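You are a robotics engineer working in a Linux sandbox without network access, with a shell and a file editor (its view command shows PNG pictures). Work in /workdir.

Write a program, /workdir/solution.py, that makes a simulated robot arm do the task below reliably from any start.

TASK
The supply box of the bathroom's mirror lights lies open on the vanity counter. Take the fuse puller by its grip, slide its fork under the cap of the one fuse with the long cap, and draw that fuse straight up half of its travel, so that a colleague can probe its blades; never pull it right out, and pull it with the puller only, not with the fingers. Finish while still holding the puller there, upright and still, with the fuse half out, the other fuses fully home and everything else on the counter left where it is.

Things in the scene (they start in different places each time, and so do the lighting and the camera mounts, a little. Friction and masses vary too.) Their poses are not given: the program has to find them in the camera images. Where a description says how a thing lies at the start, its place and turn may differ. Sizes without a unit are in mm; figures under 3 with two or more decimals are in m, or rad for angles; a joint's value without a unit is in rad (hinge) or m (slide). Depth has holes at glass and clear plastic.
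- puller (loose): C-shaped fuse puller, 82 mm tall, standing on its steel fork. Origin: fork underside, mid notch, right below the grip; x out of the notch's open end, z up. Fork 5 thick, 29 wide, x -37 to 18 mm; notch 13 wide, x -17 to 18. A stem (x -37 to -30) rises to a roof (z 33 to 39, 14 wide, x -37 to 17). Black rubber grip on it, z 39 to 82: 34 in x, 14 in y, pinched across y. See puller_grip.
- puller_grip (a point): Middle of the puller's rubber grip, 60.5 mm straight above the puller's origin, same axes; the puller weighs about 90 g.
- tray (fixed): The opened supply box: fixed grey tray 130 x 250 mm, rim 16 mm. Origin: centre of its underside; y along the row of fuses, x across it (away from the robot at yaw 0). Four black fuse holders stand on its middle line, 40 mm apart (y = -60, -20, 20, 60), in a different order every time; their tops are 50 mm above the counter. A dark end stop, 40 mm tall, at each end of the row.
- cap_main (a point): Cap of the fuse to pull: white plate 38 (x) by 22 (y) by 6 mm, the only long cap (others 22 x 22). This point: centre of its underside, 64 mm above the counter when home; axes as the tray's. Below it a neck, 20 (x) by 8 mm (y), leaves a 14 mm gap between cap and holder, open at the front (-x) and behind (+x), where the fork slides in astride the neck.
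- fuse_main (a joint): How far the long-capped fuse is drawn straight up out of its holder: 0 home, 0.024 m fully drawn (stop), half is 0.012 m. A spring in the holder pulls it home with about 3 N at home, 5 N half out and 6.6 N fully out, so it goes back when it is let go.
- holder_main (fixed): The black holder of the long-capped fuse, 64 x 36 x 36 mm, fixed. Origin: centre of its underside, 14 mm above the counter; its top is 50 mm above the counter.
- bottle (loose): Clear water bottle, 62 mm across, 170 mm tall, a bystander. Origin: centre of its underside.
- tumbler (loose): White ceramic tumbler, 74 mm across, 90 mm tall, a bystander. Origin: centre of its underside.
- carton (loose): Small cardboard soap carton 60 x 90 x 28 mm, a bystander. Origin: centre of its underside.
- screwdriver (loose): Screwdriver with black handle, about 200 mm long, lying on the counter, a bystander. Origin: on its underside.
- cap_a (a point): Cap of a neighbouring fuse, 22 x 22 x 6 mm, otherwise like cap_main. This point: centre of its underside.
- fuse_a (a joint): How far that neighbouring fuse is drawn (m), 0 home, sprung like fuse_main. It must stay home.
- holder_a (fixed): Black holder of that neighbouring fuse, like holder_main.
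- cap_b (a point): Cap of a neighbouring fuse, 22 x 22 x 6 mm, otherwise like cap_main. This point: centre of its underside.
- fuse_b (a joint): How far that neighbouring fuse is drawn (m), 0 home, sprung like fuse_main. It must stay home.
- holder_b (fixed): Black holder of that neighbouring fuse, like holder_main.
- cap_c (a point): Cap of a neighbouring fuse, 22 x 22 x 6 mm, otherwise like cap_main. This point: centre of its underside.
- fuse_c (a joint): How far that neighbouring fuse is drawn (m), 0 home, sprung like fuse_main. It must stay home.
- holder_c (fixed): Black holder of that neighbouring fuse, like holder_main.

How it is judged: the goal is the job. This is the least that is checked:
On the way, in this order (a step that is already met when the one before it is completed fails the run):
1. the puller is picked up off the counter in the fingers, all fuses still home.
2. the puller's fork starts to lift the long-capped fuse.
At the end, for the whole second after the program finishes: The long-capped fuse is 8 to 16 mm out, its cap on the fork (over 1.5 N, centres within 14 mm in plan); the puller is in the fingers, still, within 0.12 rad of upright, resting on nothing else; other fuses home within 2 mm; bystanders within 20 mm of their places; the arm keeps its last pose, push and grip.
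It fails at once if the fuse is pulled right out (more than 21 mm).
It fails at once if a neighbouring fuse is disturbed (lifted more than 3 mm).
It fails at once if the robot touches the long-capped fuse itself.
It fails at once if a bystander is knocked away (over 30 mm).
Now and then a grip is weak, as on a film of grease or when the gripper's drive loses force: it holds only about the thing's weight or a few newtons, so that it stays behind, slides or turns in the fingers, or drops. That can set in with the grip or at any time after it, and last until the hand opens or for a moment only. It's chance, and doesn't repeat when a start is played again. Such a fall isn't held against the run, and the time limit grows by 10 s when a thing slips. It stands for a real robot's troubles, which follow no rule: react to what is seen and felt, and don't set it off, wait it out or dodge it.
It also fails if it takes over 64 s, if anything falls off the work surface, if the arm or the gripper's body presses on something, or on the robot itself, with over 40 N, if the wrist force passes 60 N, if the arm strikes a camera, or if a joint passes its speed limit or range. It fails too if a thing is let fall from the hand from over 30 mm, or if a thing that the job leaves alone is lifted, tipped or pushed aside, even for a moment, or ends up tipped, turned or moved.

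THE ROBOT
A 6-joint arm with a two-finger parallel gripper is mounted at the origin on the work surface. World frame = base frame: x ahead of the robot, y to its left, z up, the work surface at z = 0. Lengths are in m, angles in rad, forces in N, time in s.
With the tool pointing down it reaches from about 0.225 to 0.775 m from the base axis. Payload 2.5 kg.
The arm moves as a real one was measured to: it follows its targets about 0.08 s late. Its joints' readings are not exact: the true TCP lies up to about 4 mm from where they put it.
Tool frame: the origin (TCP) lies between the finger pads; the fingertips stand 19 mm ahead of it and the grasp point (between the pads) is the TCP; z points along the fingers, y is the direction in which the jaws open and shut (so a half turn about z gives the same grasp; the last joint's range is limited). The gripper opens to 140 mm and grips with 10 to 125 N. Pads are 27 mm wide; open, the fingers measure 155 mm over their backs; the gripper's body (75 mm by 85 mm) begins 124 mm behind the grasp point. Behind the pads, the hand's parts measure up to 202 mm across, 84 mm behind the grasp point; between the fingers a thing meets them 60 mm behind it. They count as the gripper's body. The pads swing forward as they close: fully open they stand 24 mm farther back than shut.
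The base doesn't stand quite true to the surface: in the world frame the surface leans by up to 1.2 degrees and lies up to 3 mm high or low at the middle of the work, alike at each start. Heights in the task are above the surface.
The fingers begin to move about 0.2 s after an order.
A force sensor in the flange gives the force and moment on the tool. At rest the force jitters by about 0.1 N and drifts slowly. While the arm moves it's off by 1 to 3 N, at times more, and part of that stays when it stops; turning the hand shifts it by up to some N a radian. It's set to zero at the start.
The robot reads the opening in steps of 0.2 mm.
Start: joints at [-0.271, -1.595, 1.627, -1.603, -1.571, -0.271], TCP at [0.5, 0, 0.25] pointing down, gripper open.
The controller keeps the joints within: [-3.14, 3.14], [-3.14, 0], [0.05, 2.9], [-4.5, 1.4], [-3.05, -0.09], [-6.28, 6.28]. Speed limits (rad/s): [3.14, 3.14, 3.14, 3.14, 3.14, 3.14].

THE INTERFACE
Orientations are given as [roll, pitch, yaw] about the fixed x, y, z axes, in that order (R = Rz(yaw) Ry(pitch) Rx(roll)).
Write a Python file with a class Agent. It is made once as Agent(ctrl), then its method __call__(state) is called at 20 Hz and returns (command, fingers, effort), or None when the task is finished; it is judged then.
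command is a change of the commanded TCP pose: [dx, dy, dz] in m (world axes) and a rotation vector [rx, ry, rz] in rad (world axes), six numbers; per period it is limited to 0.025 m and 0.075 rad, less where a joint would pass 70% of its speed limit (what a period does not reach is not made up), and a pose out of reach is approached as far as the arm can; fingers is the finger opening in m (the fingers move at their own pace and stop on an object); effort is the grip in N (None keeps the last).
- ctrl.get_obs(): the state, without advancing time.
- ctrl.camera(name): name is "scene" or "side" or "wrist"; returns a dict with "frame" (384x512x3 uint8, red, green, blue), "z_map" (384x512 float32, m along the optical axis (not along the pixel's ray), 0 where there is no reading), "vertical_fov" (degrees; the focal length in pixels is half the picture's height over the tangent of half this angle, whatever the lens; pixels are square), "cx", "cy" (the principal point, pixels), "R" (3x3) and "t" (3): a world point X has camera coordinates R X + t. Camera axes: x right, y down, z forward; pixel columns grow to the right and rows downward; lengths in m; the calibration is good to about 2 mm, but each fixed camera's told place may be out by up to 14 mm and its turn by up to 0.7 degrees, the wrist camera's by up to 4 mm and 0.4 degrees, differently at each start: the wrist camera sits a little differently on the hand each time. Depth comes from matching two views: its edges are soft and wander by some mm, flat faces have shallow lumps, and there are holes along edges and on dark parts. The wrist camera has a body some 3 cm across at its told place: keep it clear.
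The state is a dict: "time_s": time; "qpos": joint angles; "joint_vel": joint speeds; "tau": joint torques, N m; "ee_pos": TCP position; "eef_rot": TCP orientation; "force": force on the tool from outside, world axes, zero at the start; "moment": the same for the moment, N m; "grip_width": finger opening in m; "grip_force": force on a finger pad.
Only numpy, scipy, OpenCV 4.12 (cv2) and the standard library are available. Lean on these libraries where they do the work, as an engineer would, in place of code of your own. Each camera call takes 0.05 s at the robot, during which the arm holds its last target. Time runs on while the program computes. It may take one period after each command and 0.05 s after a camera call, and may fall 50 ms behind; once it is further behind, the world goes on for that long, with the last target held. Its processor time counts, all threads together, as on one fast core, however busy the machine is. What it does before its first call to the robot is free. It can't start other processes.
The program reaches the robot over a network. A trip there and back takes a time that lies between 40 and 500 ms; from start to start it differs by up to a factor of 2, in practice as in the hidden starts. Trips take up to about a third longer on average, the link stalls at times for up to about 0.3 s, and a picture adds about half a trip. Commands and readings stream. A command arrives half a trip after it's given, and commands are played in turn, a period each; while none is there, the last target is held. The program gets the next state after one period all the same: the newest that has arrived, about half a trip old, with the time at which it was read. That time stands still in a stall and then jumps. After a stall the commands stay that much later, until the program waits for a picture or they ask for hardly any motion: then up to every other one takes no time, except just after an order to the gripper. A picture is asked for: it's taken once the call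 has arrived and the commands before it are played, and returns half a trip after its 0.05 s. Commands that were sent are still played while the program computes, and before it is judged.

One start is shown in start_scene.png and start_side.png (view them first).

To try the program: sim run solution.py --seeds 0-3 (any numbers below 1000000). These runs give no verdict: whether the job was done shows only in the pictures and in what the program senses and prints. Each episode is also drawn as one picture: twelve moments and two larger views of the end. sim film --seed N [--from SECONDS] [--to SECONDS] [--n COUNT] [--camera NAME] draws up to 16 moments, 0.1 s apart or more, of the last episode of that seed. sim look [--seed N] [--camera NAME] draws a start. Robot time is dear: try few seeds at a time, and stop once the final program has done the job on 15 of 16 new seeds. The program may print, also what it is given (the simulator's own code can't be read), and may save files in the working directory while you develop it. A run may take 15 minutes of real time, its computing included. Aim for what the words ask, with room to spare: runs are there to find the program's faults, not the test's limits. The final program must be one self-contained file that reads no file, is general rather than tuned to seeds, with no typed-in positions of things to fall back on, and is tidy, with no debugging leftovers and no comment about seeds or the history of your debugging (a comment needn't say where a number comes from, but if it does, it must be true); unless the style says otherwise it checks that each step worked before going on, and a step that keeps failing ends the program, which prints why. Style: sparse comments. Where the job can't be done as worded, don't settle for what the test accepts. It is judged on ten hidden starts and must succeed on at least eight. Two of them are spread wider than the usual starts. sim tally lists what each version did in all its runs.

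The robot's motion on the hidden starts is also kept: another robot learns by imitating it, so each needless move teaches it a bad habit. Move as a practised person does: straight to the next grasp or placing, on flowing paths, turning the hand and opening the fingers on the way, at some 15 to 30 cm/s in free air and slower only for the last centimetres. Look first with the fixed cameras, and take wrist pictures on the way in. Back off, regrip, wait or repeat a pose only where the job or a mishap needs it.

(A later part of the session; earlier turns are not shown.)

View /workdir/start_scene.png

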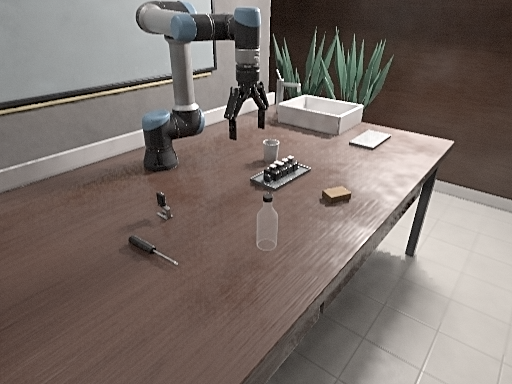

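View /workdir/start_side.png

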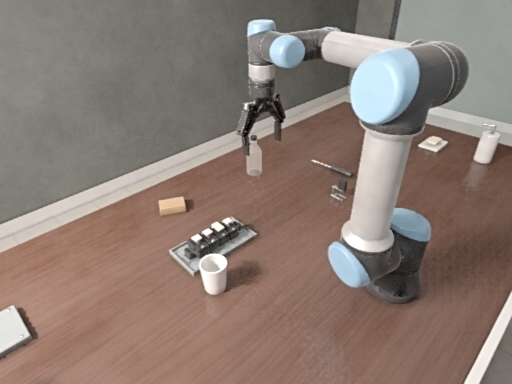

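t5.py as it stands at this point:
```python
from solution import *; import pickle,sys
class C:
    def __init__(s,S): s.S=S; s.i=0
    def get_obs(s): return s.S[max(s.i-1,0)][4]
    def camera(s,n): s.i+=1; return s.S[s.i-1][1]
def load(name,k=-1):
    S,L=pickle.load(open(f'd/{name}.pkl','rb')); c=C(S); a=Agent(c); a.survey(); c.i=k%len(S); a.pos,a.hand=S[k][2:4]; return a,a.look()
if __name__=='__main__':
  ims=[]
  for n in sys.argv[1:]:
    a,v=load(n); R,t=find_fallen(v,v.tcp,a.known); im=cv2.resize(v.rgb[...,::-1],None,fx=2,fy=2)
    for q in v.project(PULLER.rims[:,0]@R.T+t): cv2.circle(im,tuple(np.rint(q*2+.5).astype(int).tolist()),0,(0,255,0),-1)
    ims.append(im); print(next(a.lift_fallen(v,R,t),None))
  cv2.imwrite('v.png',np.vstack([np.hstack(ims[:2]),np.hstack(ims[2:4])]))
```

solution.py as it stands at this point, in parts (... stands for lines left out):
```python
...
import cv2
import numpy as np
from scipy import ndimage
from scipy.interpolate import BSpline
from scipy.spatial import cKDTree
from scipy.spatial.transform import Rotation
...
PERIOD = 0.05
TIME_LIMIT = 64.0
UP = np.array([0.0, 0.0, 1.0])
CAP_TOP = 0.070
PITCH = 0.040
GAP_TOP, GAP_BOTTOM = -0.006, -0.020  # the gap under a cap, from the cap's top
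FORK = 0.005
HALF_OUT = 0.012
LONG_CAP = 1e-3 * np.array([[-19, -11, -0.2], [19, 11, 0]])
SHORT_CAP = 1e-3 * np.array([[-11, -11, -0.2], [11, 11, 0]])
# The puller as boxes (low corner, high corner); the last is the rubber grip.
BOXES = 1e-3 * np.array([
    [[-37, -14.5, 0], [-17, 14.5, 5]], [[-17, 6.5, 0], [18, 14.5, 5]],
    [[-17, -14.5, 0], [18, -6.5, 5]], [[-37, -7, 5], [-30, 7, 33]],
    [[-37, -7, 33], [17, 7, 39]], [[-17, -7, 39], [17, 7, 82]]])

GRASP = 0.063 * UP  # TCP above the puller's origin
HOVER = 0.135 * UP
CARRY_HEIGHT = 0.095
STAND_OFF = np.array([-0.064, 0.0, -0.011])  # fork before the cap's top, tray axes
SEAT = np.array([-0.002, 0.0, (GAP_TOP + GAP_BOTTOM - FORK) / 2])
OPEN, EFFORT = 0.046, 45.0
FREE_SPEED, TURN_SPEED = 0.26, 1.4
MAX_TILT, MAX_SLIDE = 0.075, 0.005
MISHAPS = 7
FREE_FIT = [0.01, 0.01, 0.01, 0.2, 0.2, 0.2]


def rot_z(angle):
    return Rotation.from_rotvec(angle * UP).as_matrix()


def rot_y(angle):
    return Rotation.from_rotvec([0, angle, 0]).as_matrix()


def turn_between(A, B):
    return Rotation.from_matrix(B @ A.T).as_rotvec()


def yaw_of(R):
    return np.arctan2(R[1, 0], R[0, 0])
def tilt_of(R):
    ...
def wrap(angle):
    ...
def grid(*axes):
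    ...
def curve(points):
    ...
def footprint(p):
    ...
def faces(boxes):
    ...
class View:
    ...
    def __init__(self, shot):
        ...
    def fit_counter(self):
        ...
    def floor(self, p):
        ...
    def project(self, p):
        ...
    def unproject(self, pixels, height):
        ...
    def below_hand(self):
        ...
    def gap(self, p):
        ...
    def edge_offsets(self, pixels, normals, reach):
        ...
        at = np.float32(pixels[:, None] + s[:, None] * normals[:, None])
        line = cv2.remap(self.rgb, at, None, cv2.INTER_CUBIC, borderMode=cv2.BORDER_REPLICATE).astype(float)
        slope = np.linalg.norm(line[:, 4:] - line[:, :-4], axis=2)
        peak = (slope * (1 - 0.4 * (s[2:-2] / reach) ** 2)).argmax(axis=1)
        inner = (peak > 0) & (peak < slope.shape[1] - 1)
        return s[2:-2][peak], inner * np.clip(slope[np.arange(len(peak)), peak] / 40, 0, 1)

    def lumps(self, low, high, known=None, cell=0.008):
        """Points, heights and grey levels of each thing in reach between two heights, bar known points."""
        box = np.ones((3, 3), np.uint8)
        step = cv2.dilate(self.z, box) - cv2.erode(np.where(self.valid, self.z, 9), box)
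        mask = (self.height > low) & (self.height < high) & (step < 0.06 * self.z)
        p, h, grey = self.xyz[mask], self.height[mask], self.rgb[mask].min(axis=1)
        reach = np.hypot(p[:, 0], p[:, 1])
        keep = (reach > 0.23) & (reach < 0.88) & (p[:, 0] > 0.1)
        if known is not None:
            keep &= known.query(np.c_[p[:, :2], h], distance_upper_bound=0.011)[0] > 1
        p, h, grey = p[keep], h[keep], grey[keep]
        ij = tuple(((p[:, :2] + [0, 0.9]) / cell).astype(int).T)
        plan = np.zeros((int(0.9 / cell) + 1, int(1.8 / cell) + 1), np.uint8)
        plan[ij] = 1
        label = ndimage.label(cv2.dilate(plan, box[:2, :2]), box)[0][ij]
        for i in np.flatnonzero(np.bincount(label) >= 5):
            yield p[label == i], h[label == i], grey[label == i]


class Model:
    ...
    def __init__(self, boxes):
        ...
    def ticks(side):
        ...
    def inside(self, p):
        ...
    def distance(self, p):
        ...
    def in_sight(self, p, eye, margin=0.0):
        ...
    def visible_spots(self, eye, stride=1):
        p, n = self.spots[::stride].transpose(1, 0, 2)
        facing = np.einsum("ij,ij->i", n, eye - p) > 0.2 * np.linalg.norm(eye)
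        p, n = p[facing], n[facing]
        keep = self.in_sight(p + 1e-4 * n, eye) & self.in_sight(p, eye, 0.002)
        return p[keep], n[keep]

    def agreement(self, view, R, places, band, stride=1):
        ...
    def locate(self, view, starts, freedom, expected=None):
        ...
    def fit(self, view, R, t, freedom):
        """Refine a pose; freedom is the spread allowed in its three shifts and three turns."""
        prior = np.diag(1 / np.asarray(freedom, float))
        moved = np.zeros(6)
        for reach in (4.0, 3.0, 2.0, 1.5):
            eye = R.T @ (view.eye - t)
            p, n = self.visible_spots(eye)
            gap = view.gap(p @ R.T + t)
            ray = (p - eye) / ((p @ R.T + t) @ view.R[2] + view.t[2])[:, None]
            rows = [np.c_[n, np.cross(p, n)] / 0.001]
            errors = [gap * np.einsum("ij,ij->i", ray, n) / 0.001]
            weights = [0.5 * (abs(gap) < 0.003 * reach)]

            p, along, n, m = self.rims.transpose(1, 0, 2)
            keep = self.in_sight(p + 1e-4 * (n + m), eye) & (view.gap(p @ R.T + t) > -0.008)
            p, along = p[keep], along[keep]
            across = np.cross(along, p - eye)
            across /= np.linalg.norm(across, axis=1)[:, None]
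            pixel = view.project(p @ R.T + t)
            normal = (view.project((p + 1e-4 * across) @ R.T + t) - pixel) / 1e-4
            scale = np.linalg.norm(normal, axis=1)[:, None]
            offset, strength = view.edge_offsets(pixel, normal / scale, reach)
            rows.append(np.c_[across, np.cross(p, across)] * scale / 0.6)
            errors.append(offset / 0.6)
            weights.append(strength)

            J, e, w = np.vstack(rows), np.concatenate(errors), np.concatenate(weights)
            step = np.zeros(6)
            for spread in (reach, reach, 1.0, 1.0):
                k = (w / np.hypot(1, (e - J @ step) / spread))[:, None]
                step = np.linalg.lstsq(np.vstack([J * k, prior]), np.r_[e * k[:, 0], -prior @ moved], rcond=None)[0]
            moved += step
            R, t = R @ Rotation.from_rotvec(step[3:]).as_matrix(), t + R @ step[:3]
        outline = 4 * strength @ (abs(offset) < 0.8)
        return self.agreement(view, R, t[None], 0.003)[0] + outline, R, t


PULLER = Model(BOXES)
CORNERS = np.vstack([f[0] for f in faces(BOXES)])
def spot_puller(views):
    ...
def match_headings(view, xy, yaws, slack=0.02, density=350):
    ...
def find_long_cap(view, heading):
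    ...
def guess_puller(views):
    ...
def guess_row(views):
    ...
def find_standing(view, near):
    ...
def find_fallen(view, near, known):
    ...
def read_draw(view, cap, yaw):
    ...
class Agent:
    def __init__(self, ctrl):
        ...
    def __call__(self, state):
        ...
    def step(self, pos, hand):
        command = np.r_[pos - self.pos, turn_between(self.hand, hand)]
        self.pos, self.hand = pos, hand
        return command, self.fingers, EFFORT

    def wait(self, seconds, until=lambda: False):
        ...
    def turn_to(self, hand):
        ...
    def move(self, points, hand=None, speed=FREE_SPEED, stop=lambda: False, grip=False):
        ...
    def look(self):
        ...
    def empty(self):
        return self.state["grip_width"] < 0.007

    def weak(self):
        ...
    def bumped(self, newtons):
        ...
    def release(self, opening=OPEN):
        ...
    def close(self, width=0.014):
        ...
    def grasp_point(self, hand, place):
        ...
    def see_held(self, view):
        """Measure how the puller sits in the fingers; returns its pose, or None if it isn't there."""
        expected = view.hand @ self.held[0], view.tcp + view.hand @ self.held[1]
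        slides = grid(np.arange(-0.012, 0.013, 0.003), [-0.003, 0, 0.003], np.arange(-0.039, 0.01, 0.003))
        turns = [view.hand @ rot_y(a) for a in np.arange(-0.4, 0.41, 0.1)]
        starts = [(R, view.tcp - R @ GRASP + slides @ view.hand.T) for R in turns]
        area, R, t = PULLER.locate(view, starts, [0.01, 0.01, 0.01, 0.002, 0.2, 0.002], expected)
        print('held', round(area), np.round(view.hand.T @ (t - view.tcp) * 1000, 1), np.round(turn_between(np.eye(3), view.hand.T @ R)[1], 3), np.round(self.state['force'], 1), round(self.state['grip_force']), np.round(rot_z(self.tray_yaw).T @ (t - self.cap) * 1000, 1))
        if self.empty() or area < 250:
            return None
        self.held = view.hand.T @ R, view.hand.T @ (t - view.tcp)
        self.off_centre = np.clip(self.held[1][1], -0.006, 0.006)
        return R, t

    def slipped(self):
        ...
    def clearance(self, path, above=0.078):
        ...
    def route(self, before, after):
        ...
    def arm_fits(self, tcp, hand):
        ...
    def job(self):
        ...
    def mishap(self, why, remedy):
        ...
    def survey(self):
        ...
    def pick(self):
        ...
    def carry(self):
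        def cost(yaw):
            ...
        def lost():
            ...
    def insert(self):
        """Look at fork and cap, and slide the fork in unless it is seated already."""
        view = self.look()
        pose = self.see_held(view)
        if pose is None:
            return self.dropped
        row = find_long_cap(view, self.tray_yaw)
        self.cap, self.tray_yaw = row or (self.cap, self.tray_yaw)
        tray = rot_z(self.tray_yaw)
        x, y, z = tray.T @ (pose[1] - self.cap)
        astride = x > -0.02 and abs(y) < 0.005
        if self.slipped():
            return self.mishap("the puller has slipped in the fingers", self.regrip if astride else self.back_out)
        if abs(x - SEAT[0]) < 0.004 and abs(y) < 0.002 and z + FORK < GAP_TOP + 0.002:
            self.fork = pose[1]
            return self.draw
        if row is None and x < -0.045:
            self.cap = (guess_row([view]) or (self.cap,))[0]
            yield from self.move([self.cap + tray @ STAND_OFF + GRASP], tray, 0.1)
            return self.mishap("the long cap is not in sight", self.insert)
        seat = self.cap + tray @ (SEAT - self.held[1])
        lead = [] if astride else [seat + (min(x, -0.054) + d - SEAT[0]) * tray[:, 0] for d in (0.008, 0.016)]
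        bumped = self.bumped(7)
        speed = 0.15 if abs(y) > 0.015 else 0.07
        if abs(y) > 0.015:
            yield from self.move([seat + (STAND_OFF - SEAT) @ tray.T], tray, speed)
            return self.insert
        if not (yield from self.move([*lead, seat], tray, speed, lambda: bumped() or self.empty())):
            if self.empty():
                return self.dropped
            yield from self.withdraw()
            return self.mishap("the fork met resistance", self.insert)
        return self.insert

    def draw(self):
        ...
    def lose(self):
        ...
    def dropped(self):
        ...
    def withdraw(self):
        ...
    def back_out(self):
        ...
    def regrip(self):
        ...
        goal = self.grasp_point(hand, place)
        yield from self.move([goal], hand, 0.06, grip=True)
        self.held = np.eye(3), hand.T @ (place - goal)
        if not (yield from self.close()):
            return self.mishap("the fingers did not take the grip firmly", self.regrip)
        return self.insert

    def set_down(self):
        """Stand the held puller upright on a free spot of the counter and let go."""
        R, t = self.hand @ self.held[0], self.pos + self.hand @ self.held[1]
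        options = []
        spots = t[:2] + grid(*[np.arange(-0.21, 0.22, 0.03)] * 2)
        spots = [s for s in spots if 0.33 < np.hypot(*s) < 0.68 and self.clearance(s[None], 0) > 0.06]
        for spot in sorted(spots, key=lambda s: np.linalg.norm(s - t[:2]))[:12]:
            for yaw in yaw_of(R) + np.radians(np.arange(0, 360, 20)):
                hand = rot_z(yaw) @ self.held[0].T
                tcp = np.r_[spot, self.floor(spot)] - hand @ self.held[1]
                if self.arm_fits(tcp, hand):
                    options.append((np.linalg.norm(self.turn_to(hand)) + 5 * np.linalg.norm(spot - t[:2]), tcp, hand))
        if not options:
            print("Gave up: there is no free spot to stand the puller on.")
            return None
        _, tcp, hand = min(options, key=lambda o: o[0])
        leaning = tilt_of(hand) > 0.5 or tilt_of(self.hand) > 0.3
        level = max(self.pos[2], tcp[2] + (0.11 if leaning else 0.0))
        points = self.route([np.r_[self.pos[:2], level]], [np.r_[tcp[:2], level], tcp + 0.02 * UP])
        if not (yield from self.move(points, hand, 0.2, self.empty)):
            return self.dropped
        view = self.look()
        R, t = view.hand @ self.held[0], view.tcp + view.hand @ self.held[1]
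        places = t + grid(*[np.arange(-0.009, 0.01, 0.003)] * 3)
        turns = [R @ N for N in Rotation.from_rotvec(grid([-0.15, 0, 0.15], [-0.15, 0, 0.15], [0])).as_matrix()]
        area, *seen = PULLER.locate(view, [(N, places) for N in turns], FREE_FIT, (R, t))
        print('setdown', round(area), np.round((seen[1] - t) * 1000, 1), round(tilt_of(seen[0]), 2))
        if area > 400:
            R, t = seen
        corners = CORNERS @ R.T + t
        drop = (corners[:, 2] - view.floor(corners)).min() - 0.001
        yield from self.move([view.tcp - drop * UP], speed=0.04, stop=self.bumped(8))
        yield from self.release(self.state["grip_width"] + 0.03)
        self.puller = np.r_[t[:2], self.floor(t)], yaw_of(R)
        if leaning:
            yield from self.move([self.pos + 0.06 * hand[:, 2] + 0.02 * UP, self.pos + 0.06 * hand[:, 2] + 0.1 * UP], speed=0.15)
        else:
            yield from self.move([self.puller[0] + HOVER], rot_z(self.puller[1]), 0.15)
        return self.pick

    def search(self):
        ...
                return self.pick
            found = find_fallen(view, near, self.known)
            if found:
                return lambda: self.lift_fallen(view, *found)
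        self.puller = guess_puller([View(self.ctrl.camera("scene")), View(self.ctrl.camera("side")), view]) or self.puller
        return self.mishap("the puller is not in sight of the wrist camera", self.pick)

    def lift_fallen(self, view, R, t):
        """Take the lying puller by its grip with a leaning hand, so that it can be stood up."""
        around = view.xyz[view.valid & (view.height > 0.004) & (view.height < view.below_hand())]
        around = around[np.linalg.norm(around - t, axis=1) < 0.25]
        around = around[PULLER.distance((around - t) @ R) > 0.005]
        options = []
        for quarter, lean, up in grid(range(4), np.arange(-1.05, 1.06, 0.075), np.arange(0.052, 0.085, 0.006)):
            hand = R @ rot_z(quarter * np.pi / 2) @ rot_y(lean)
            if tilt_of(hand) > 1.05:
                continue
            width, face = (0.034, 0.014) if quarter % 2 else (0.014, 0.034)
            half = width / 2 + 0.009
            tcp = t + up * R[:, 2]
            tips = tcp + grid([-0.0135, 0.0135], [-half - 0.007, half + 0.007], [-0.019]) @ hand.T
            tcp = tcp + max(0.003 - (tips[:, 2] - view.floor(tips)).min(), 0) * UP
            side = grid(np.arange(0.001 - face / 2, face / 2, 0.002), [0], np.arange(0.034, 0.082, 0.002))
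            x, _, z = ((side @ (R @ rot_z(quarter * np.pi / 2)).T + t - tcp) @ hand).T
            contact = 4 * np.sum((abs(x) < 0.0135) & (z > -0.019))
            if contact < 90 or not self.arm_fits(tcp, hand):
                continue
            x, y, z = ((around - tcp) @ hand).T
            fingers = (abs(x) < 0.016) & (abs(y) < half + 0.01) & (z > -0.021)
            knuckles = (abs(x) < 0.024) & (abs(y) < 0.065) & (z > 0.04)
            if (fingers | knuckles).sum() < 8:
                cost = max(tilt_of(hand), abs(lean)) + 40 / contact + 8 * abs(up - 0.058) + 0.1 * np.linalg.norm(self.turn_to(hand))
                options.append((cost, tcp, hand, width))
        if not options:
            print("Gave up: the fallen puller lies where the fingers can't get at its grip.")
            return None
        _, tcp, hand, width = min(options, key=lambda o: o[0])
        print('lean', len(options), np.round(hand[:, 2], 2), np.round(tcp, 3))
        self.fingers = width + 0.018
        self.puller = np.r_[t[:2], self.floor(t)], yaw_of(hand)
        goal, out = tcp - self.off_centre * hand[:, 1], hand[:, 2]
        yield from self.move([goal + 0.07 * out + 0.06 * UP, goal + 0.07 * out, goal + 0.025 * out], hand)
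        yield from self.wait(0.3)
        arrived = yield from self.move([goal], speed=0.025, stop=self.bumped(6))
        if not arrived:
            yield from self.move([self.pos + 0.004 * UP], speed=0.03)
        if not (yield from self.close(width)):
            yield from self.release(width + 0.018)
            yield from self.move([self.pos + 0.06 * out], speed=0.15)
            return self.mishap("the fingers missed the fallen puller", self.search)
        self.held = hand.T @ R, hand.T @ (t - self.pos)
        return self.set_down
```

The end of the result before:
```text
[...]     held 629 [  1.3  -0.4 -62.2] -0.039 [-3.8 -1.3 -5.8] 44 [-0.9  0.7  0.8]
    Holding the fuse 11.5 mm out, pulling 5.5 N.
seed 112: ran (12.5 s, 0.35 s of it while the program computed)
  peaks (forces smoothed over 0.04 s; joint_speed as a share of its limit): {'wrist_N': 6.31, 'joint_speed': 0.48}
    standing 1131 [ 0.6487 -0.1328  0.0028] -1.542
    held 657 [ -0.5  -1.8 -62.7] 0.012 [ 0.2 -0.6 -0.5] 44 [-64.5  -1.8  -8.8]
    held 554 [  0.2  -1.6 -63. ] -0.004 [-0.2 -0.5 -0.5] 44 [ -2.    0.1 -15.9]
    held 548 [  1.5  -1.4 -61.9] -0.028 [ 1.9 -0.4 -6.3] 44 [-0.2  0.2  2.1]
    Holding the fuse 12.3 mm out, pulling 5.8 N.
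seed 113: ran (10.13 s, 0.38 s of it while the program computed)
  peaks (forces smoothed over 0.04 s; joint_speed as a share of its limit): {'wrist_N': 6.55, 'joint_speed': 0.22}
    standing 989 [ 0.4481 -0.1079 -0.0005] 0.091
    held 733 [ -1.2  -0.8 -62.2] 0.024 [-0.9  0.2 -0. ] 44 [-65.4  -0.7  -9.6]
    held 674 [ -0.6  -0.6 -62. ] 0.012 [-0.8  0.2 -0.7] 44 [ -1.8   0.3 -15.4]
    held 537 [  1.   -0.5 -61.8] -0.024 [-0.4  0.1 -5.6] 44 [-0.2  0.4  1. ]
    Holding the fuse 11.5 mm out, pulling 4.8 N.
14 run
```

```bash
cd /workdir; cat > t6.py <<'E'
from t5 import *
def draw(v,M,R,t,c,k=6):
    im=cv2.warpAffine(np.uint8(255*(v.rgb[...,::-1]/255)**.7),np.c_[np.eye(2)*k,[200,250]-c*k],(400,560),flags=cv2.INTER_CUBIC)
    p,a,n,m=M.rims.transpose(1,0,2); p=p[M.in_sight(p+1e-4*(n+m),R.T@(v.eye-t))&(v.gap(p@R.T+t)>-.008)]
    for q in v.project(p@R.T+t): cv2.circle(im,tuple(np.rint((q-c)*k+[200,250]).astype(int).tolist()),1,(0,255,0),-1)
    return im
rows=[]
for n in ('e108','e111','e110'):
  row=[]
  for k in (4,5,6):
    a,v=load(n,k); R,t=a.see_held(v); row.append(draw(v,PULLER,R,t,v.project(t+.04*UP)))
    p,nn=PULLER.visible_spots(R.T@(v.eye-t)); g=v.gap(p@R.T+t)*1000
    top=(nn[:,2]>.5)&(p[:,2]>.08); fr=nn[:,0]>.5
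    if k==4: print('top',[round(np.median(g[top&(abs(p[:,0]-x)<.003)]),1) for x in np.arange(-.014,.015,.004)],'front',[round(np.median(g[fr&(abs(p[:,2]-z)<.003)]),1) for z in np.arange(.04,.08,.006)])
  a,v=load(n,3); R,t=find_standing(v,v.tcp); row.append(draw(v,PULLER,R,t,v.project(t+.04*UP)))
  rows.append(np.hstack(row))
cv2.imwrite('v.png',np.vstack(rows))
E
python3 t6.py 2>/dev/null| sed 's/np.float64//g'
```

View /workdir/v.png

```text
held 687 [  1.7   0.1 -63.2] -0.036 [ 0.  -4.  -0.8] 44 [61.9 -0.1 -9.3]
top [(-1.0), (-1.5), (-0.6), (-0.1), (-0.3), (-0.4), (0.2), (0.7)] front [(0.1), (-2.4), (-2.4), (0.1), (0.1), (-0.8), (0.2)]
held 665 [  3.    0.4 -62.6] -0.053 [-0.3 -4.2 -1.9] 44 [  8.2   0.3 -13.5]
held 713 [  3.1   0.3 -62.7] -0.062 [ 0.  -3.9 -6.4] 44 [7.4 0.4 2.1]
standing 1165 [ 0.524  -0.2749 -0.0024] 2.744
held 626 [  0.4  -1.  -62.3] -0.024 [-5.2 -0.1  0.1] 44 [63.3  1.  -9.7]
top [(-13.2), (-1.6), (-0.7), (-0.8), (-0.4), (-0.3), (0.1), (0.7)] front [(2.0), (-0.6), (-2.9), (-1.3), (-1.6), (-2.8), (-1.8)]
held 704 [  2.   -0.6 -62.2] -0.046 [-4.9 -0.5 -0.3] 44 [  3.8   1.8 -13.4]
held 632 [  1.7  -0.4 -62.3] -0.042 [-3.8 -1.3 -5.8] 44 [3.6 1.5 2.8]
standing 995 [ 0.4724 -0.1864 -0.0006] -2.415
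held 738 [ -1.2   0.1 -62.8] 0.025 [-1.5 -0.7 -0.7] 44 [-65.5  -0.1  -9.1]
top [(-10.0), (-10.0), (-2.6), (-2.6), (-7.0), (-0.5), (-0.5), (-0.2)] front [(0.9), (-1.6), (-1.6), (-0.3), (1.1), (1.2), (1.7)]
held 572 [  0.    0.3 -62.4] -0.008 [-0.8 -0.3 -0.9] 44 [ -0.8   1.4 -13.1]
held 616 [  0.1   0.4 -63. ] -0.007 [-0.2 -1.3 -6.4] 44 [-0.3  1.4  2.4]
standing 1044 [ 6.115e-01 -3.182e-01  2.000e-04] -0.865
```

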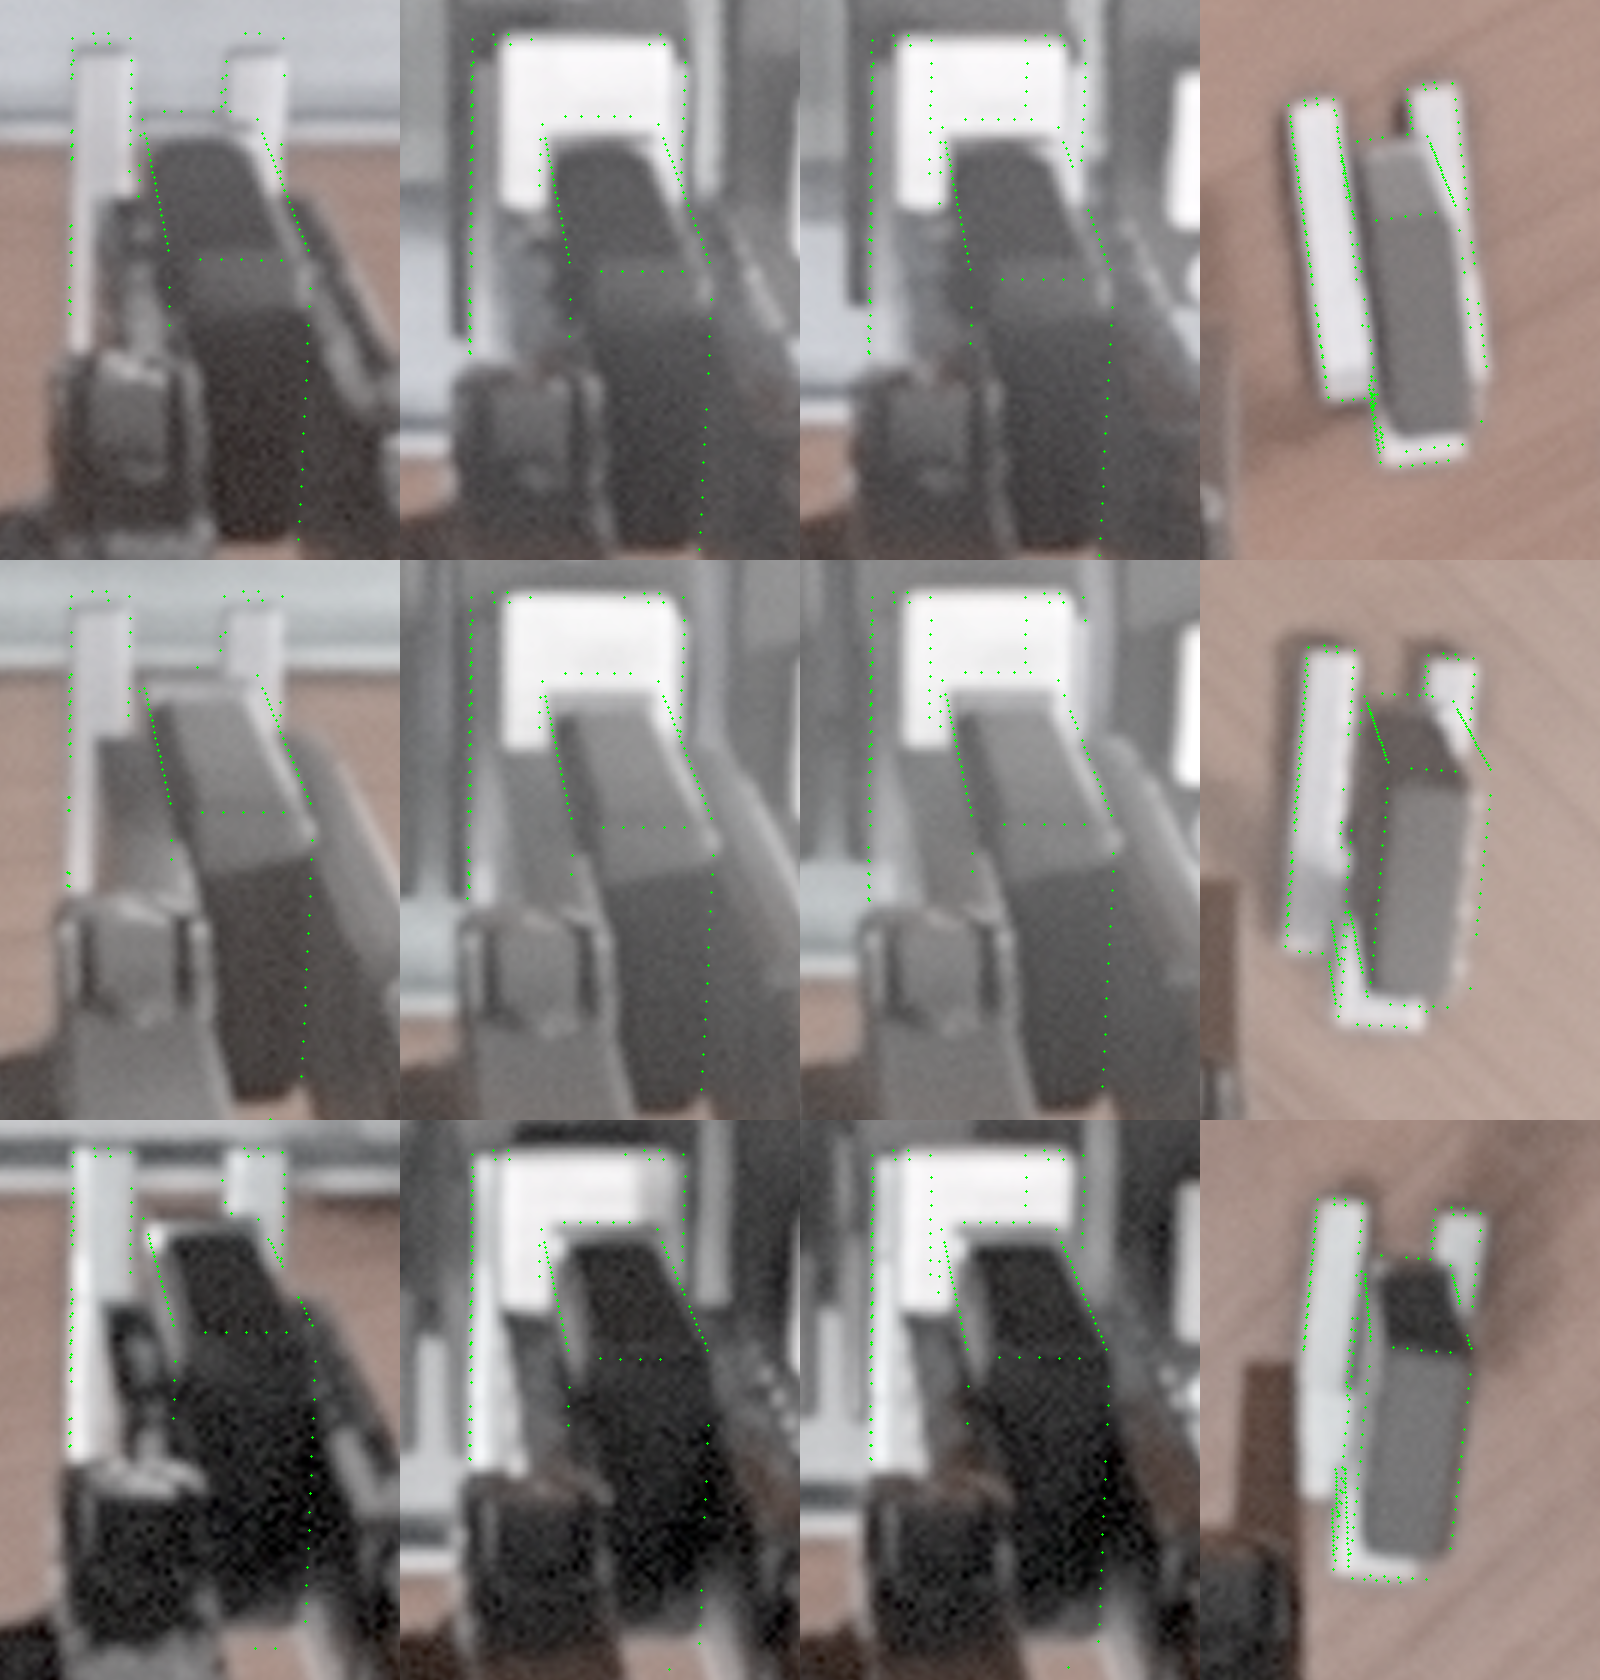

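```bash
cd /workdir; cat > t7.py <<'E'
import pickle,numpy as np,io,contextlib,sys
src=open('solution.py').read()
names=[f'e{i}' for i in range(100,114) if i!=103]
D={n:pickle.load(open(f'd/{n}.pkl','rb'))[0] for n in names}
class C:
    def __init__(s,S): s.S=S; s.i=0
    def get_obs(s): return s.S[max(s.i-1,0)][4]
    def camera(s,n): s.i+=1; return s.S[s.i-1][1]
def test(label,*reps,wrong=0):
    t=src
    for a,b in reps: assert a in t,a; t=t.replace(a,b)
    G={}; exec(t,G); out=[]
    for n,S in D.items():
        c=C(S); a=G['Agent'](c); c.i=2; a.look(); a.cap=np.zeros(3); a.tray_yaw=0; row=[]
        for k in (4,5,6):
            c.i=k; a.pos,a.hand=S[k][2:4]
            if wrong: a.held=G['rot_y'](wrong),-G['rot_y'](wrong)@G['GRASP']
            with contextlib.redirect_stdout(io.StringIO()): a.see_held(a.look())
            row.append([*a.held[1]*1000,G['turn_between'](np.eye(3),a.held[0])[1]*1000])
        out.append(row)
    o=np.array(out); np.set_printoptions(precision=1,suppress=True,linewidth=200)
    print(label,'pitch mean',o[...,3].mean(0),'sd',o[...,3].std(0),'max',abs(o[...,3]).max().round(),'dx',(o[:,1:,0]-o[:,:1,0]).mean(0),(o[:,1:,0]-o[:,:1,0]).std(0),'dy',(o[:,1,1]-o[:,0,1]).mean().round(2),(o[:,1,1]-o[:,0,1]).std().round(2))
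if __name__=='__main__':
    F=("> 0.2 * np.linalg.norm(eye)","> 0.45 * np.linalg.norm(eye)")
    W=("weights = [0.5 *","weights = [1.0 *")
    W2=("weights = [0.5 *","weights = [0.25 *")
    N=("[[-17, -7, 39], [17, 7, 82]]","[[-16.5, -6.5, 39], [16.5, 6.5, 82]]")
    test('base'); test('face',F); test('face w1',F,W); test('face w.25',F,W2); test('face narrow',F,N); test('face wrong',F,wrong=.12)
E
python3 t7.py
```

```text
base pitch mean [ -2.6 -15.6 -29.7] sd [19.8 20.4 21.1] max 78.0 dx [0.6 1.4] [0.9 0.9] dy 0.3 0.19
face pitch mean [  9.4 -29.5 -45. ] sd [43.5 55.  35.8] max 147.0 dx [2.7 2.6] [3.5 1.2] dy 0.42 0.25
face w1 pitch mean [ 10.2 -12.2 -42.3] sd [37.5 36.2 34.9] max 99.0 dx [1.9 2.5] [1.9 1.2] dy 0.39 0.25
face w.25 pitch mean [  8.6 -18.7 -43. ] sd [45.5 45.7 37.3] max 110.0 dx [1.3 2.4] [2.2 1.1] dy 0.38 0.25
face narrow pitch mean [ 18.4  -9.5 -38.4] sd [32.  64.1 36.7] max 173.0 dx [1. 2.] [3.2 1.7] dy 0.36 0.29
face wrong pitch mean [ 38.8  -2.1 -39.7] sd [42.9 75.4 35.8] max 147.0 dx [1.7 2.3] [4.1 1.3] dy 0.45 0.26
```

```bash
cd /workdir; cat > t8.py <<'E'
from t5 import *
import io,contextlib
np.set_printoptions(precision=2,suppress=True,linewidth=220)
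UPPER=Model(BOXES[3:])
res={}
for n in [f'e{i}' for i in range(100,114) if i!=103]:
  for k in (4,5,6):
    a,v=load(n,k)
    if k==4:
      with contextlib.redirect_stdout(io.StringIO()): a.see_held(v)
      g=a.held[1]+a.held[0]@GRASP
    for name,M in (('full',PULLER),('upper',UPPER)):
      sc=[]
      for p in (-.15,-.1,-.05,0,.05,.1,.15):
        R=v.hand@rot_y(p); t=v.tcp+v.hand@g-R@GRASP
        sc.append(M.locate(v,[(R,t+grid(np.arange(-.006,.007,.002),[0],[-.002,0])@v.hand.T)],[.01,.01,.01,.002,.0002,.002],(R,t))[0])
      fr=M.fit(v,v.hand,v.tcp+v.hand@(g-GRASP),[.01,.01,.01,.002,.2,.002])
      res.setdefault((name,k),[]).append([*np.array(sc)/sc[3],sc[3],turn_between(np.eye(3),v.hand.T@fr[1])[1]*1000])
for k,r in res.items(): r=np.array(r); print(k,'mean',r.mean(0),'\n      max',r.max(0),'min',r[:,-2:].min(0))
E
python3 t8.py
```

```text
('full', 4) mean [  0.61   0.73   0.88   1.     0.76   0.66   0.55 655.09   8.28] 
      max [  0.74   0.97   1.07   1.     0.86   0.75   0.62 761.15  49.71] min [517.15 -22.46]
('upper', 4) mean [  0.48   0.65   0.87   1.     0.67   0.6    0.54 447.39  29.07] 
      max [  0.82   0.97   1.17   1.     0.81   0.74   0.63 547.38 105.75] min [340.02 -17.12]
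('full', 5) mean [  0.64   0.75   0.9    1.     0.73   0.66   0.61 630.61   1.22] 
      max [  0.83   0.9    1.16   1.     0.83   0.76   0.7  712.68  68.73] min [556.6  -32.55]
('upper', 5) mean [  0.52   0.68   0.88   1.     0.64   0.6    0.56 446.22  16.32] 
      max [  0.69   0.88   1.09   1.     0.77   0.76   0.73 528.66 113.37] min [346.99 -30.91]
('full', 6) mean [  0.68   0.73   0.9    1.     0.73   0.64   0.6  623.03 -18.44] 
      max [  0.88   0.95   1.14   1.     0.87   0.73   0.69 706.29  13.27] min [550.22 -38.9 ]
('upper', 6) mean [  0.53   0.68   0.84   1.     0.66   0.62   0.55 441.25  14.52] 
      max [  0.67   0.85   1.03   1.     0.74   0.74   0.64 506.17  39.21] min [359.95 -18.5 ]
```

```bash
cd /workdir; python3 - <<'E'
t=open('solution.py').read()
def rep(a,b):
    global t
    assert a in t,a
    t=t.replace(a,b)
rep("""        area, R, t = PULLER.locate(view, starts, [0.01, 0.01, 0.01, 0.002, 0.2, 0.002], expected)
""","""        turned = PULLER.locate(view, starts, [0.01, 0.01, 0.01, 0.002, 0.2, 0.002])
        straight = PULLER.locate(view, [(expected[0], expected[1] + slides @ view.hand.T)], [0.01] * 3 + [0.0005] * 3, expected)
        # The turn is poorly seen from above, so it has to explain the picture distinctly better.
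        area, R, t = turned if turned[0] > 1.15 * straight[0] else straight
""")
rep("print('held', round(area),","print('held', round(turned[0]), round(straight[0]),")
rep("MAX_TILT, MAX_SLIDE = 0.075, 0.005","MAX_TILT, MAX_SLIDE = 0.07, 0.005\nMAX_LEAN = 1.05")
rep("abs(x - SEAT[0]) < 0.004","abs(x - SEAT[0]) < 0.005")
rep('self.state["grip_width"] < 0.007','self.state["grip_width"] < 0.0025')
# set_down
a=t.index("    def set_down"); b=t.index("        if not options:\n            print(\"Gave up: there is no free")
t=t[:a]+'''    def set_down(self):
        """Put the held puller on a free spot: upright if the hand can lean so far, else lying as it is."""
        R, t = self.hand @ self.held[0], self.pos + self.hand @ self.held[1]
        upright = tilt_of(self.held[0]) < MAX_LEAN + 0.01
        middle = np.zeros(3) if upright else CORNERS.mean(axis=0)
        spots = t[:2] + grid(*[np.arange(-0.21, 0.22, 0.03)] * 2)
        spots = [s for s in spots if 0.33 < np.hypot(*s) < 0.68 and self.clearance(s[None], 0) > (0.065 if upright else 0.085)]
        options = []
        for spot in sorted(spots, key=lambda s: np.linalg.norm(s - t[:2]))[:12]:
            base = np.r_[spot, self.floor(spot)]
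            for yaw in np.radians(np.arange(0, 360, 20)):
                goal = rot_z(yaw_of(R) + yaw) if upright else rot_z(yaw) @ R
                hand = goal @ self.held[0].T
                tcp = base - goal @ middle - hand @ self.held[1]
                tcp[2] = base[2] - ((CORNERS @ goal.T)[:, 2].min() + (hand @ self.held[1])[2])
                next_grasps = [rot_z(np.arctan2(goal[1, 2], goal[0, 2]) + a) @ rot_y(0.9) for a in (-0.3, 0.3)]
                if self.arm_fits(tcp, hand) and (upright or all(
                        self.arm_fits(base + 0.04 * g[:, 2], g @ rot_z(np.pi)) for g in next_grasps)):
                    options.append((np.linalg.norm(self.turn_to(hand)) + 5 * np.linalg.norm(spot - t[:2]), tcp, hand))
'''+t[b:]
rep("to stand the puller on","to put the puller on")
rep("leaning = tilt_of(hand) > 0.5 or tilt_of(self.hand) > 0.3","leaning = tilt_of(self.held[0]) > 0.5")
rep("""        if leaning:
            yield from self.move([self.pos + 0.06 * hand[:, 2] + 0.02 * UP, self.pos + 0.06 * hand[:, 2] + 0.1 * UP], speed=0.15)
        else:
            yield from self.move([self.puller[0] + HOVER], rot_z(self.puller[1]), 0.15)
        return self.pick
""","""        if leaning:
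            clear = self.pos + 0.05 * hand[:, 2]
            yield from self.move([clear, clear + 0.07 * UP], speed=0.15)
        return self.pick if upright else self.search
""")
a=t.index("    def lift_fallen"); b=t.index("        if not options:\n            print(\"Gave up: the fallen")
t=t[:a]+'''    def lift_fallen(self, view, R, t):
        """Take the lying puller, if possible with a leaning hand that can then stand it up."""
        around = view.xyz[view.valid & (view.height > 0.004) & (view.height < view.below_hand())]
        around = around[np.linalg.norm(around - t, axis=1) < 0.2]
        around = around[PULLER.distance((around - t) @ R) > 0.005]
        own = PULLER.spots[:, 0] @ R.T + t
        around = np.vstack([around, own])
        options = []
        for centre, axis, width in HOLDS:
            jaw = np.eye(3)[axis]
            face = PULLER.spots[(PULLER.spots[:, 1] @ jaw > 0) & (abs((PULLER.spots[:, 0] - centre) @ jaw - width / 2) < 1e-4), 0] @ R.T + t
            half = width / 2 + 0.009
            for sign, lean in grid([-1, 1], np.arange(-42, 42) * 0.075):
                across = np.roll(jaw, 1)
                hand = R @ np.c_[across, sign * jaw, np.cross(across, sign * jaw)] @ rot_y(lean)
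                if tilt_of(hand) > MAX_LEAN:
                    continue
                tcp = t + R @ centre
                tips = tcp + grid([-0.0135, 0.0135], [-half - 0.007, half + 0.007], [-0.019]) @ hand.T
                tcp = tcp + max(0.003 - (tips[:, 2] - view.floor(tips)).min(), 0) * UP
                x, _, z = ((face - tcp) @ hand).T
                contact = 4 * np.sum((abs(x) < 0.0135) & (z > -0.019))
                if contact < 60 or not self.arm_fits(tcp, hand):
                    continue
                x, y, z = ((around - tcp) @ hand).T
                fingers = (abs(x) < 0.015) & (abs(y) > width / 2 + 0.002) & (abs(y) < half + 0.011) & (z > -0.02)
                knuckles = (abs(x) < 0.024) & (abs(y) < 0.065) & (z > 0.04)
                if (fingers | knuckles).sum() < 8:
                    lean = tilt_of(hand.T @ R)
                    cost = max(tilt_of(hand), lean) if lean < MAX_LEAN else 3 + tilt_of(hand)
                    options.append((cost + 30 / contact + 0.15 * np.linalg.norm(self.turn_to(hand)), tcp, hand, width))
'''+t[b:]
rep("can't get at its grip","can't get at it")
rep("\nGRASP = ","""# Where a fallen puller can be pinched: point, axis of the jaws, width.
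HOLDS = [(np.array([0, 0, z]), axis, width) for z in (0.056, 0.064, 0.072) for axis, width in ((0, 0.034), (1, 0.014))]
HOLDS += [(np.array([x, 0, FORK / 2]), 2, FORK) for x in (-0.01, 0.004)]

GRASP = """)
open('solution.py','w').write(t)
E
time python3 t5.py c5 c7 c8 c9 | cut -c1-100;  . inj.sh; inj "'t0',24,5,0.03,45" 8-9 c
```

```text
fallen 1644 [ 0.531 -0.137  0.014] [ 0.03  0.99 -0.1 ] 0.9098712446351931
lean 7 [0.07 0.66 0.75] [ 0.533 -0.147  0.028]
(array([-2.23951571e-04,  6.36932563e-05, -1.84248940e-03, -4.99849515e-03,
       -1.54543916e-03, -5.52867895e-03]), 0.023, 45.0)
fallen 1945 [0.591 0.2   0.029] [-0.07  0.98 -0.17] 0.9786585365853658
lean 24 [-0.29  0.04  0.96] [0.646 0.205 0.034]
(array([-1.05074067e-03,  6.79980334e-04, -1.37202047e-03, -5.15601362e-04,
       -4.06561181e-03, -4.56059957e-05]), 0.052000000000000005, 45.0)
fallen 1752 [0.482 0.029 0.033] [ 0.02 -0.98 -0.2 ] 0.9580663948747816
lean 22 [ 0.21 -0.25  0.95] [0.484 0.026 0.032]
(array([ 0.00051126, -0.00104626, -0.0002982 ,  0.00233189, -0.00020531,
        0.00972215]), 0.023, 45.0)
fallen 2033 [0.474 0.021 0.018] [-0.02 -1.   -0.09] 0.9500764136525726
lean 77 [-0.27  0.7   0.66] [0.453 0.072 0.03 ]
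(array([-0.00031549,  0.00168577, -0.0005894 , -0.00439797, -0.00523182,
       -0.00729972]), 0.052000000000000005, 45.0)
seed 8: ran (10.49 s, 1.03 s of it while the program computed)
  peaks (forces smoothed over 0.04 s; joint_speed as a share of its limit): {'wrist_N': 3.28, 'joint_speed': 0.2}
    standing 987 [ 0.413  -0.2352 -0.    ] -0.548
    6.9 s: the puller dropped.
    fallen 1104 [0.491 0.041 0.021] [-0.99 -0.02  0.17] 0.9744298548721493
    Gave up: the fallen puller lies where the fingers can't get at it.
seed 9: ran (10.5 s, 1.14 s of it while the program computed)
  peaks (forces smoothed over 0.04 s; joint_speed as a share of its limit): {'wrist_N': 3.03, 'joint_speed': 0.4}
    standing 1006 [ 0.4329 -0.2688  0.0005] 0.786
    held 95 45 [-40.    4.3 -58.7] 0.46 [-0.7 -1.3 -0.5] 0 [-104.3    4.    -4.5]
    7.1 s: the puller is out of the fingers.
    fallen 2112 [0.478 0.018 0.019] [-0.01 -0.99 -0.1 ] 0.9466382070437567
    Gave up: the fallen puller lies where the fingers can't get at it.
seed 8 drawn, picture: /workdir/pics/film_43_8.png
seed 9 drawn, picture: /workdir/pics/film_43_9.png
2 run

real	0m7.117s
user	0m8.842s
sys	0m0.326s
```

```bash
cd /workdir; cat > t9.py <<'E'
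from t5 import *
import t5,collections
src=open('solution.py').read()
src=src.replace("                if contact < 60 or","                K['c' if contact<60 else 'fit' if not self.arm_fits(tcp,hand) else 'ok',axis]+=1\n                if contact < 60 or").replace("                if (fingers | knuckles).sum() < 8:","                M.append((fingers.sum(),fingers[-len(own):].sum(),knuckles.sum(),axis))\n                if (fingers | knuckles).sum() < 8:")
for n in sys.argv[1:]:
  G=dict(K=collections.Counter(),M=[]); exec(src,G); t5.Agent=G['Agent']
  a,v=load(n); R,t=find_fallen(v,v.tcp,a.known); next(a.lift_fallen(v,R,t),None); print(G['K'],np.array(sorted(G['M'])[:6]).tolist())
E
python3 t9.py c8 c9; python3 t5.py c8 c9 c8 c9 >/dev/null; python3 -c "
import cv2; cv2.imwrite('v.png',cv2.imread('v.png')[:768])"
```

View /workdir/v.png

```text
fallen 1104 [0.491 0.041 0.021] [-0.99 -0.02  0.17] 0.9744298548721493
Gave up: the fallen puller lies where the fingers can't get at it.
Counter({('ok', 1): 135, ('ok', 2): 108, ('fit', 1): 33, ('fit', 2): 4}) [[80, 0, 0, 2], [81, 0, 0, 2], [93, 9, 2, 2], [93, 9, 2, 2], [96, 27, 206, 2], [96, 27, 210, 2]]
fallen 2112 [0.478 0.018 0.019] [-0.01 -0.99 -0.1 ] 0.9466382070437567
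Gave up: the fallen puller lies where the fingers can't get at it.
Counter({('ok', 0): 146, ('ok', 2): 98, ('fit', 0): 22, ('fit', 2): 14}) [[11, 0, 9, 0], [11, 0, 9, 0], [11, 0, 11, 0], [11, 0, 11, 0], [11, 0, 12, 0], [11, 0, 12, 0]]
```

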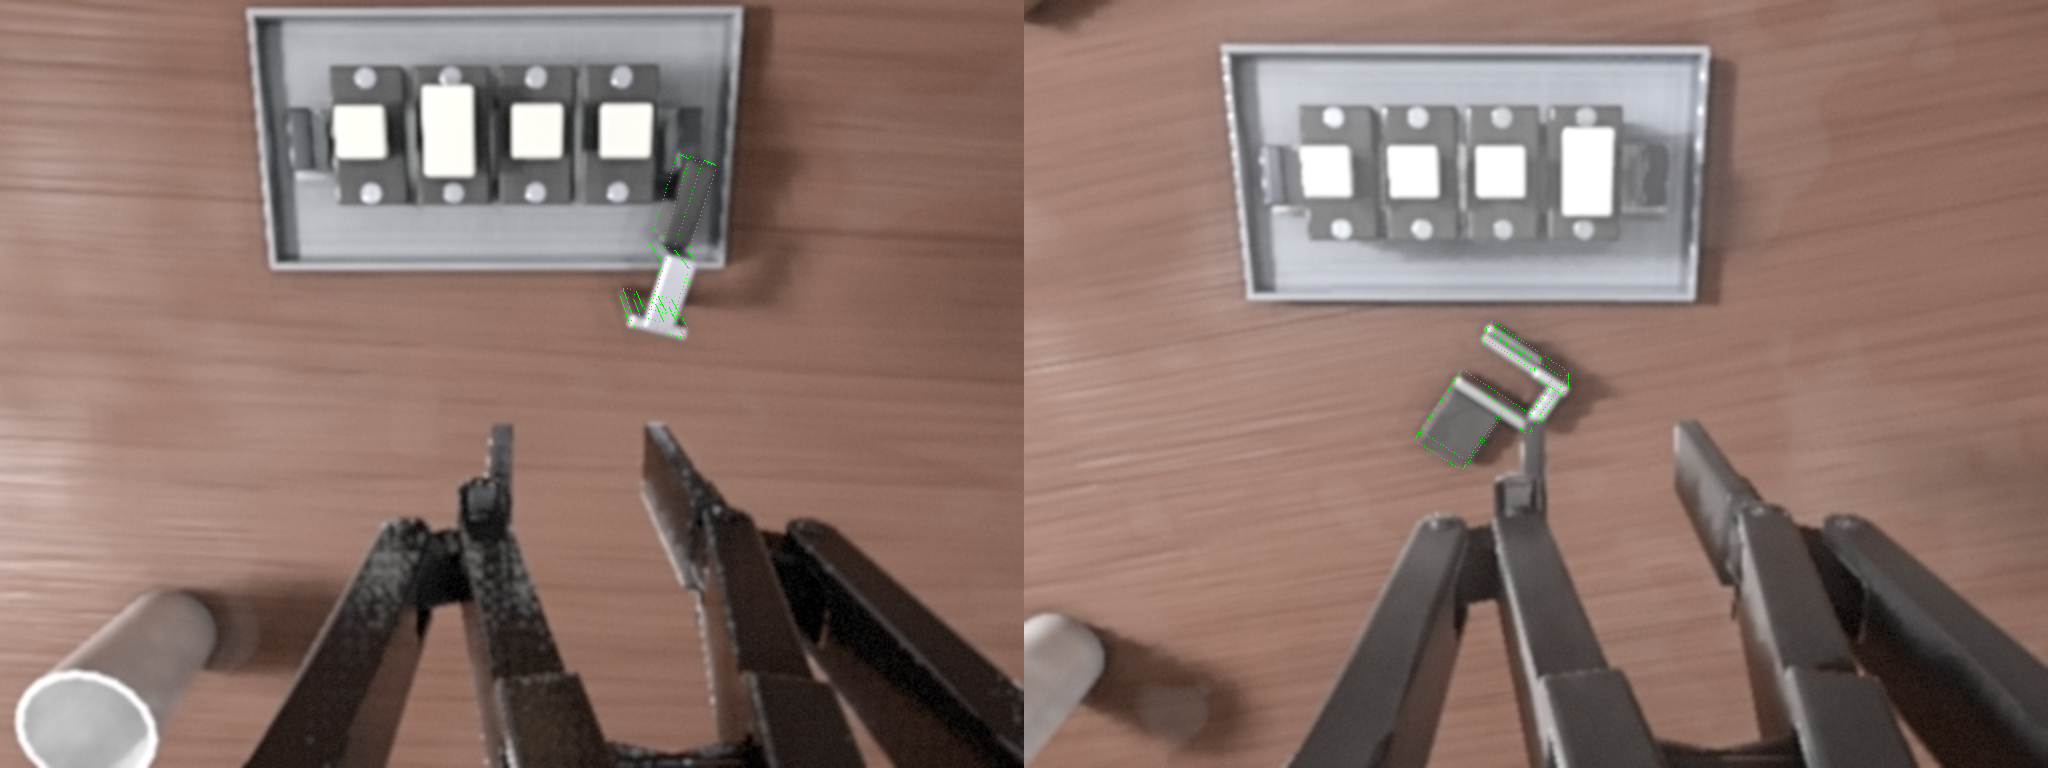

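```bash
cd /workdir; python3 - <<'E'
t=open('solution.py').read()
def rep(a,b):
    global t
    assert a in t,a
    t=t.replace(a,b)
rep("""        box = np.ones((3, 3), np.uint8)
        step = cv2.dilate(self.z, box) - cv2.erode(np.where(self.valid, self.z, 9), box)
        mask = (self.height > low) & (self.height < high) & (step < 0.06 * self.z)
""","""        box = np.ones((3, 3), np.uint8)
        mask = self.between(low, high)
""")
rep("    def lumps(",'''    def between(self, low, high, max_step=0.06):
        """Pixels between two heights, without those that hang in the air at an edge."""
        box = np.ones((3, 3), np.uint8)
        step = cv2.dilate(self.z, box) - cv2.erode(np.where(self.valid, self.z, 9), box)
        return (self.height > low) & (self.height < high) & (step < max_step * self.z)

    def lumps(''')
rep("view.xyz[view.valid & (view.height > 0.004) & (view.height < view.below_hand())]","view.xyz[view.between(0.004, 0.1, 0.025)]")
rep("(around - t) @ R) > 0.005]","(around - t) @ R) > 0.007]")
rep("HOLDS += [(np.array([x, 0, FORK / 2]), 2, FORK) for x in (-0.01, 0.004)]","HOLDS += [(np.array([x, 0, FORK / 2]), 2, FORK) for x in (-0.01, 0.004)]\nHOLDS += [(np.array([x, 0, z]), 1, 0.014) for x in (-0.038, -0.025) for z in (0.024, 0.036)]")
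open('solution.py','w').write(t)
E
python3 t9.py c5 c7 c8 c9 | grep -v Counter;  . inj.sh; inj "'t0',24,5,0.03,45" 8-9 c
```

```text
fallen 1644 [ 0.531 -0.137  0.014] [ 0.03  0.99 -0.1 ] 0.9098712446351931
lean 143 [ 0.02 -0.03  1.  ] [ 0.586 -0.136  0.023]
fallen 1945 [0.591 0.2   0.029] [-0.07  0.98 -0.17] 0.9786585365853658
lean 66 [0.01 0.07 1.  ] [0.646 0.205 0.031]
fallen 1104 [0.491 0.041 0.021] [-0.99 -0.02  0.17] 0.9744298548721493
lean 91 [ 0.6  -0.09  0.79] [0.52  0.037 0.065]
fallen 2112 [0.478 0.018 0.019] [-0.01 -0.99 -0.1 ] 0.9466382070437567
lean 199 [-0.54  0.53  0.65] [0.432 0.062 0.029]
seed 8: ran (19.92 s, 0.49 s of it while the program computed)
  peaks (forces smoothed over 0.04 s; joint_speed as a share of its limit): {'wrist_N': 6.55, 'joint_speed': 0.2}
    standing 987 [ 0.413  -0.2352 -0.    ] -0.548
    5.8 s: the puller stayed behind.
    standing 969 [ 4.185e-01 -2.306e-01 -1.000e-04] -0.517
    9.6 s: the puller stayed behind.
    standing 859 [ 0.4215 -0.2252 -0.    ] -0.471
    held 732 541 [ -1.3   0.9 -62.6] 0.034 [ 0.1  0.1 -1.1] 44 [-65.7   0.9  -8.8]
    held 687 660 [ -1.5   1.2 -62.6] 0.034 [ 0.3  0.2 -1.2] 44 [ -2.9   0.3 -15.6]
    held 679 653 [ -1.7   1.6 -62.6] 0.034 [ 1.7  0.2 -7.2] 44 [-2.7  0.7  0.7]
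    Holding the fuse 12.0 mm out, pulling 6.0 N.
seed 9: ran (27.2 s, 1.58 s of it while the program computed)
  peaks (forces smoothed over 0.04 s; joint_speed as a share of its limit): {'wrist_N': 6.19, 'joint_speed': 0.62}
    standing 1033 [ 4.331e-01 -2.687e-01  4.000e-04] 0.782
    held 34 -56 [-38.1  -1.2 -53.1] 0.428 [-0.4 -1.  -0.6] 0 [-102.3   -1.5    1. ]
    7.1 s: the puller is out of the fingers.
    fallen 1928 [0.473 0.024 0.018] [-0.01 -1.   -0.09] 0.9384359400998337
    lean 198 [-0.5   0.56  0.66] [0.43  0.072 0.03 ]
    setdown 1688 [ 0.6 -2.9  1.1] 0.02
    standing 1027 [ 0.4168 -0.0095  0.0029] 0.724
    held 745 757 [ -0.1  -1.9 -63.2] 0.0 [-0.3 -1.1 -0.9] 44 [-64.4  -1.8 -10.3]
    held 663 616 [ -0.4  -1.5 -62.7] 0.0 [-0.7 -0.9 -1.2] 44 [ -2.7   0.3 -15.1]
    held 583 604 [ -0.4  -1.5 -62.7] 0.0 [ 0.7 -1.9 -6.7] 44 [-2.6  0.4  1. ]
    Holding the fuse 11.9 mm out, pulling 5.5 N.
seed 8 drawn, picture: /workdir/pics/film_45_8.png
seed 9 drawn, picture: /workdir/pics/film_45_9.png
2 run
```

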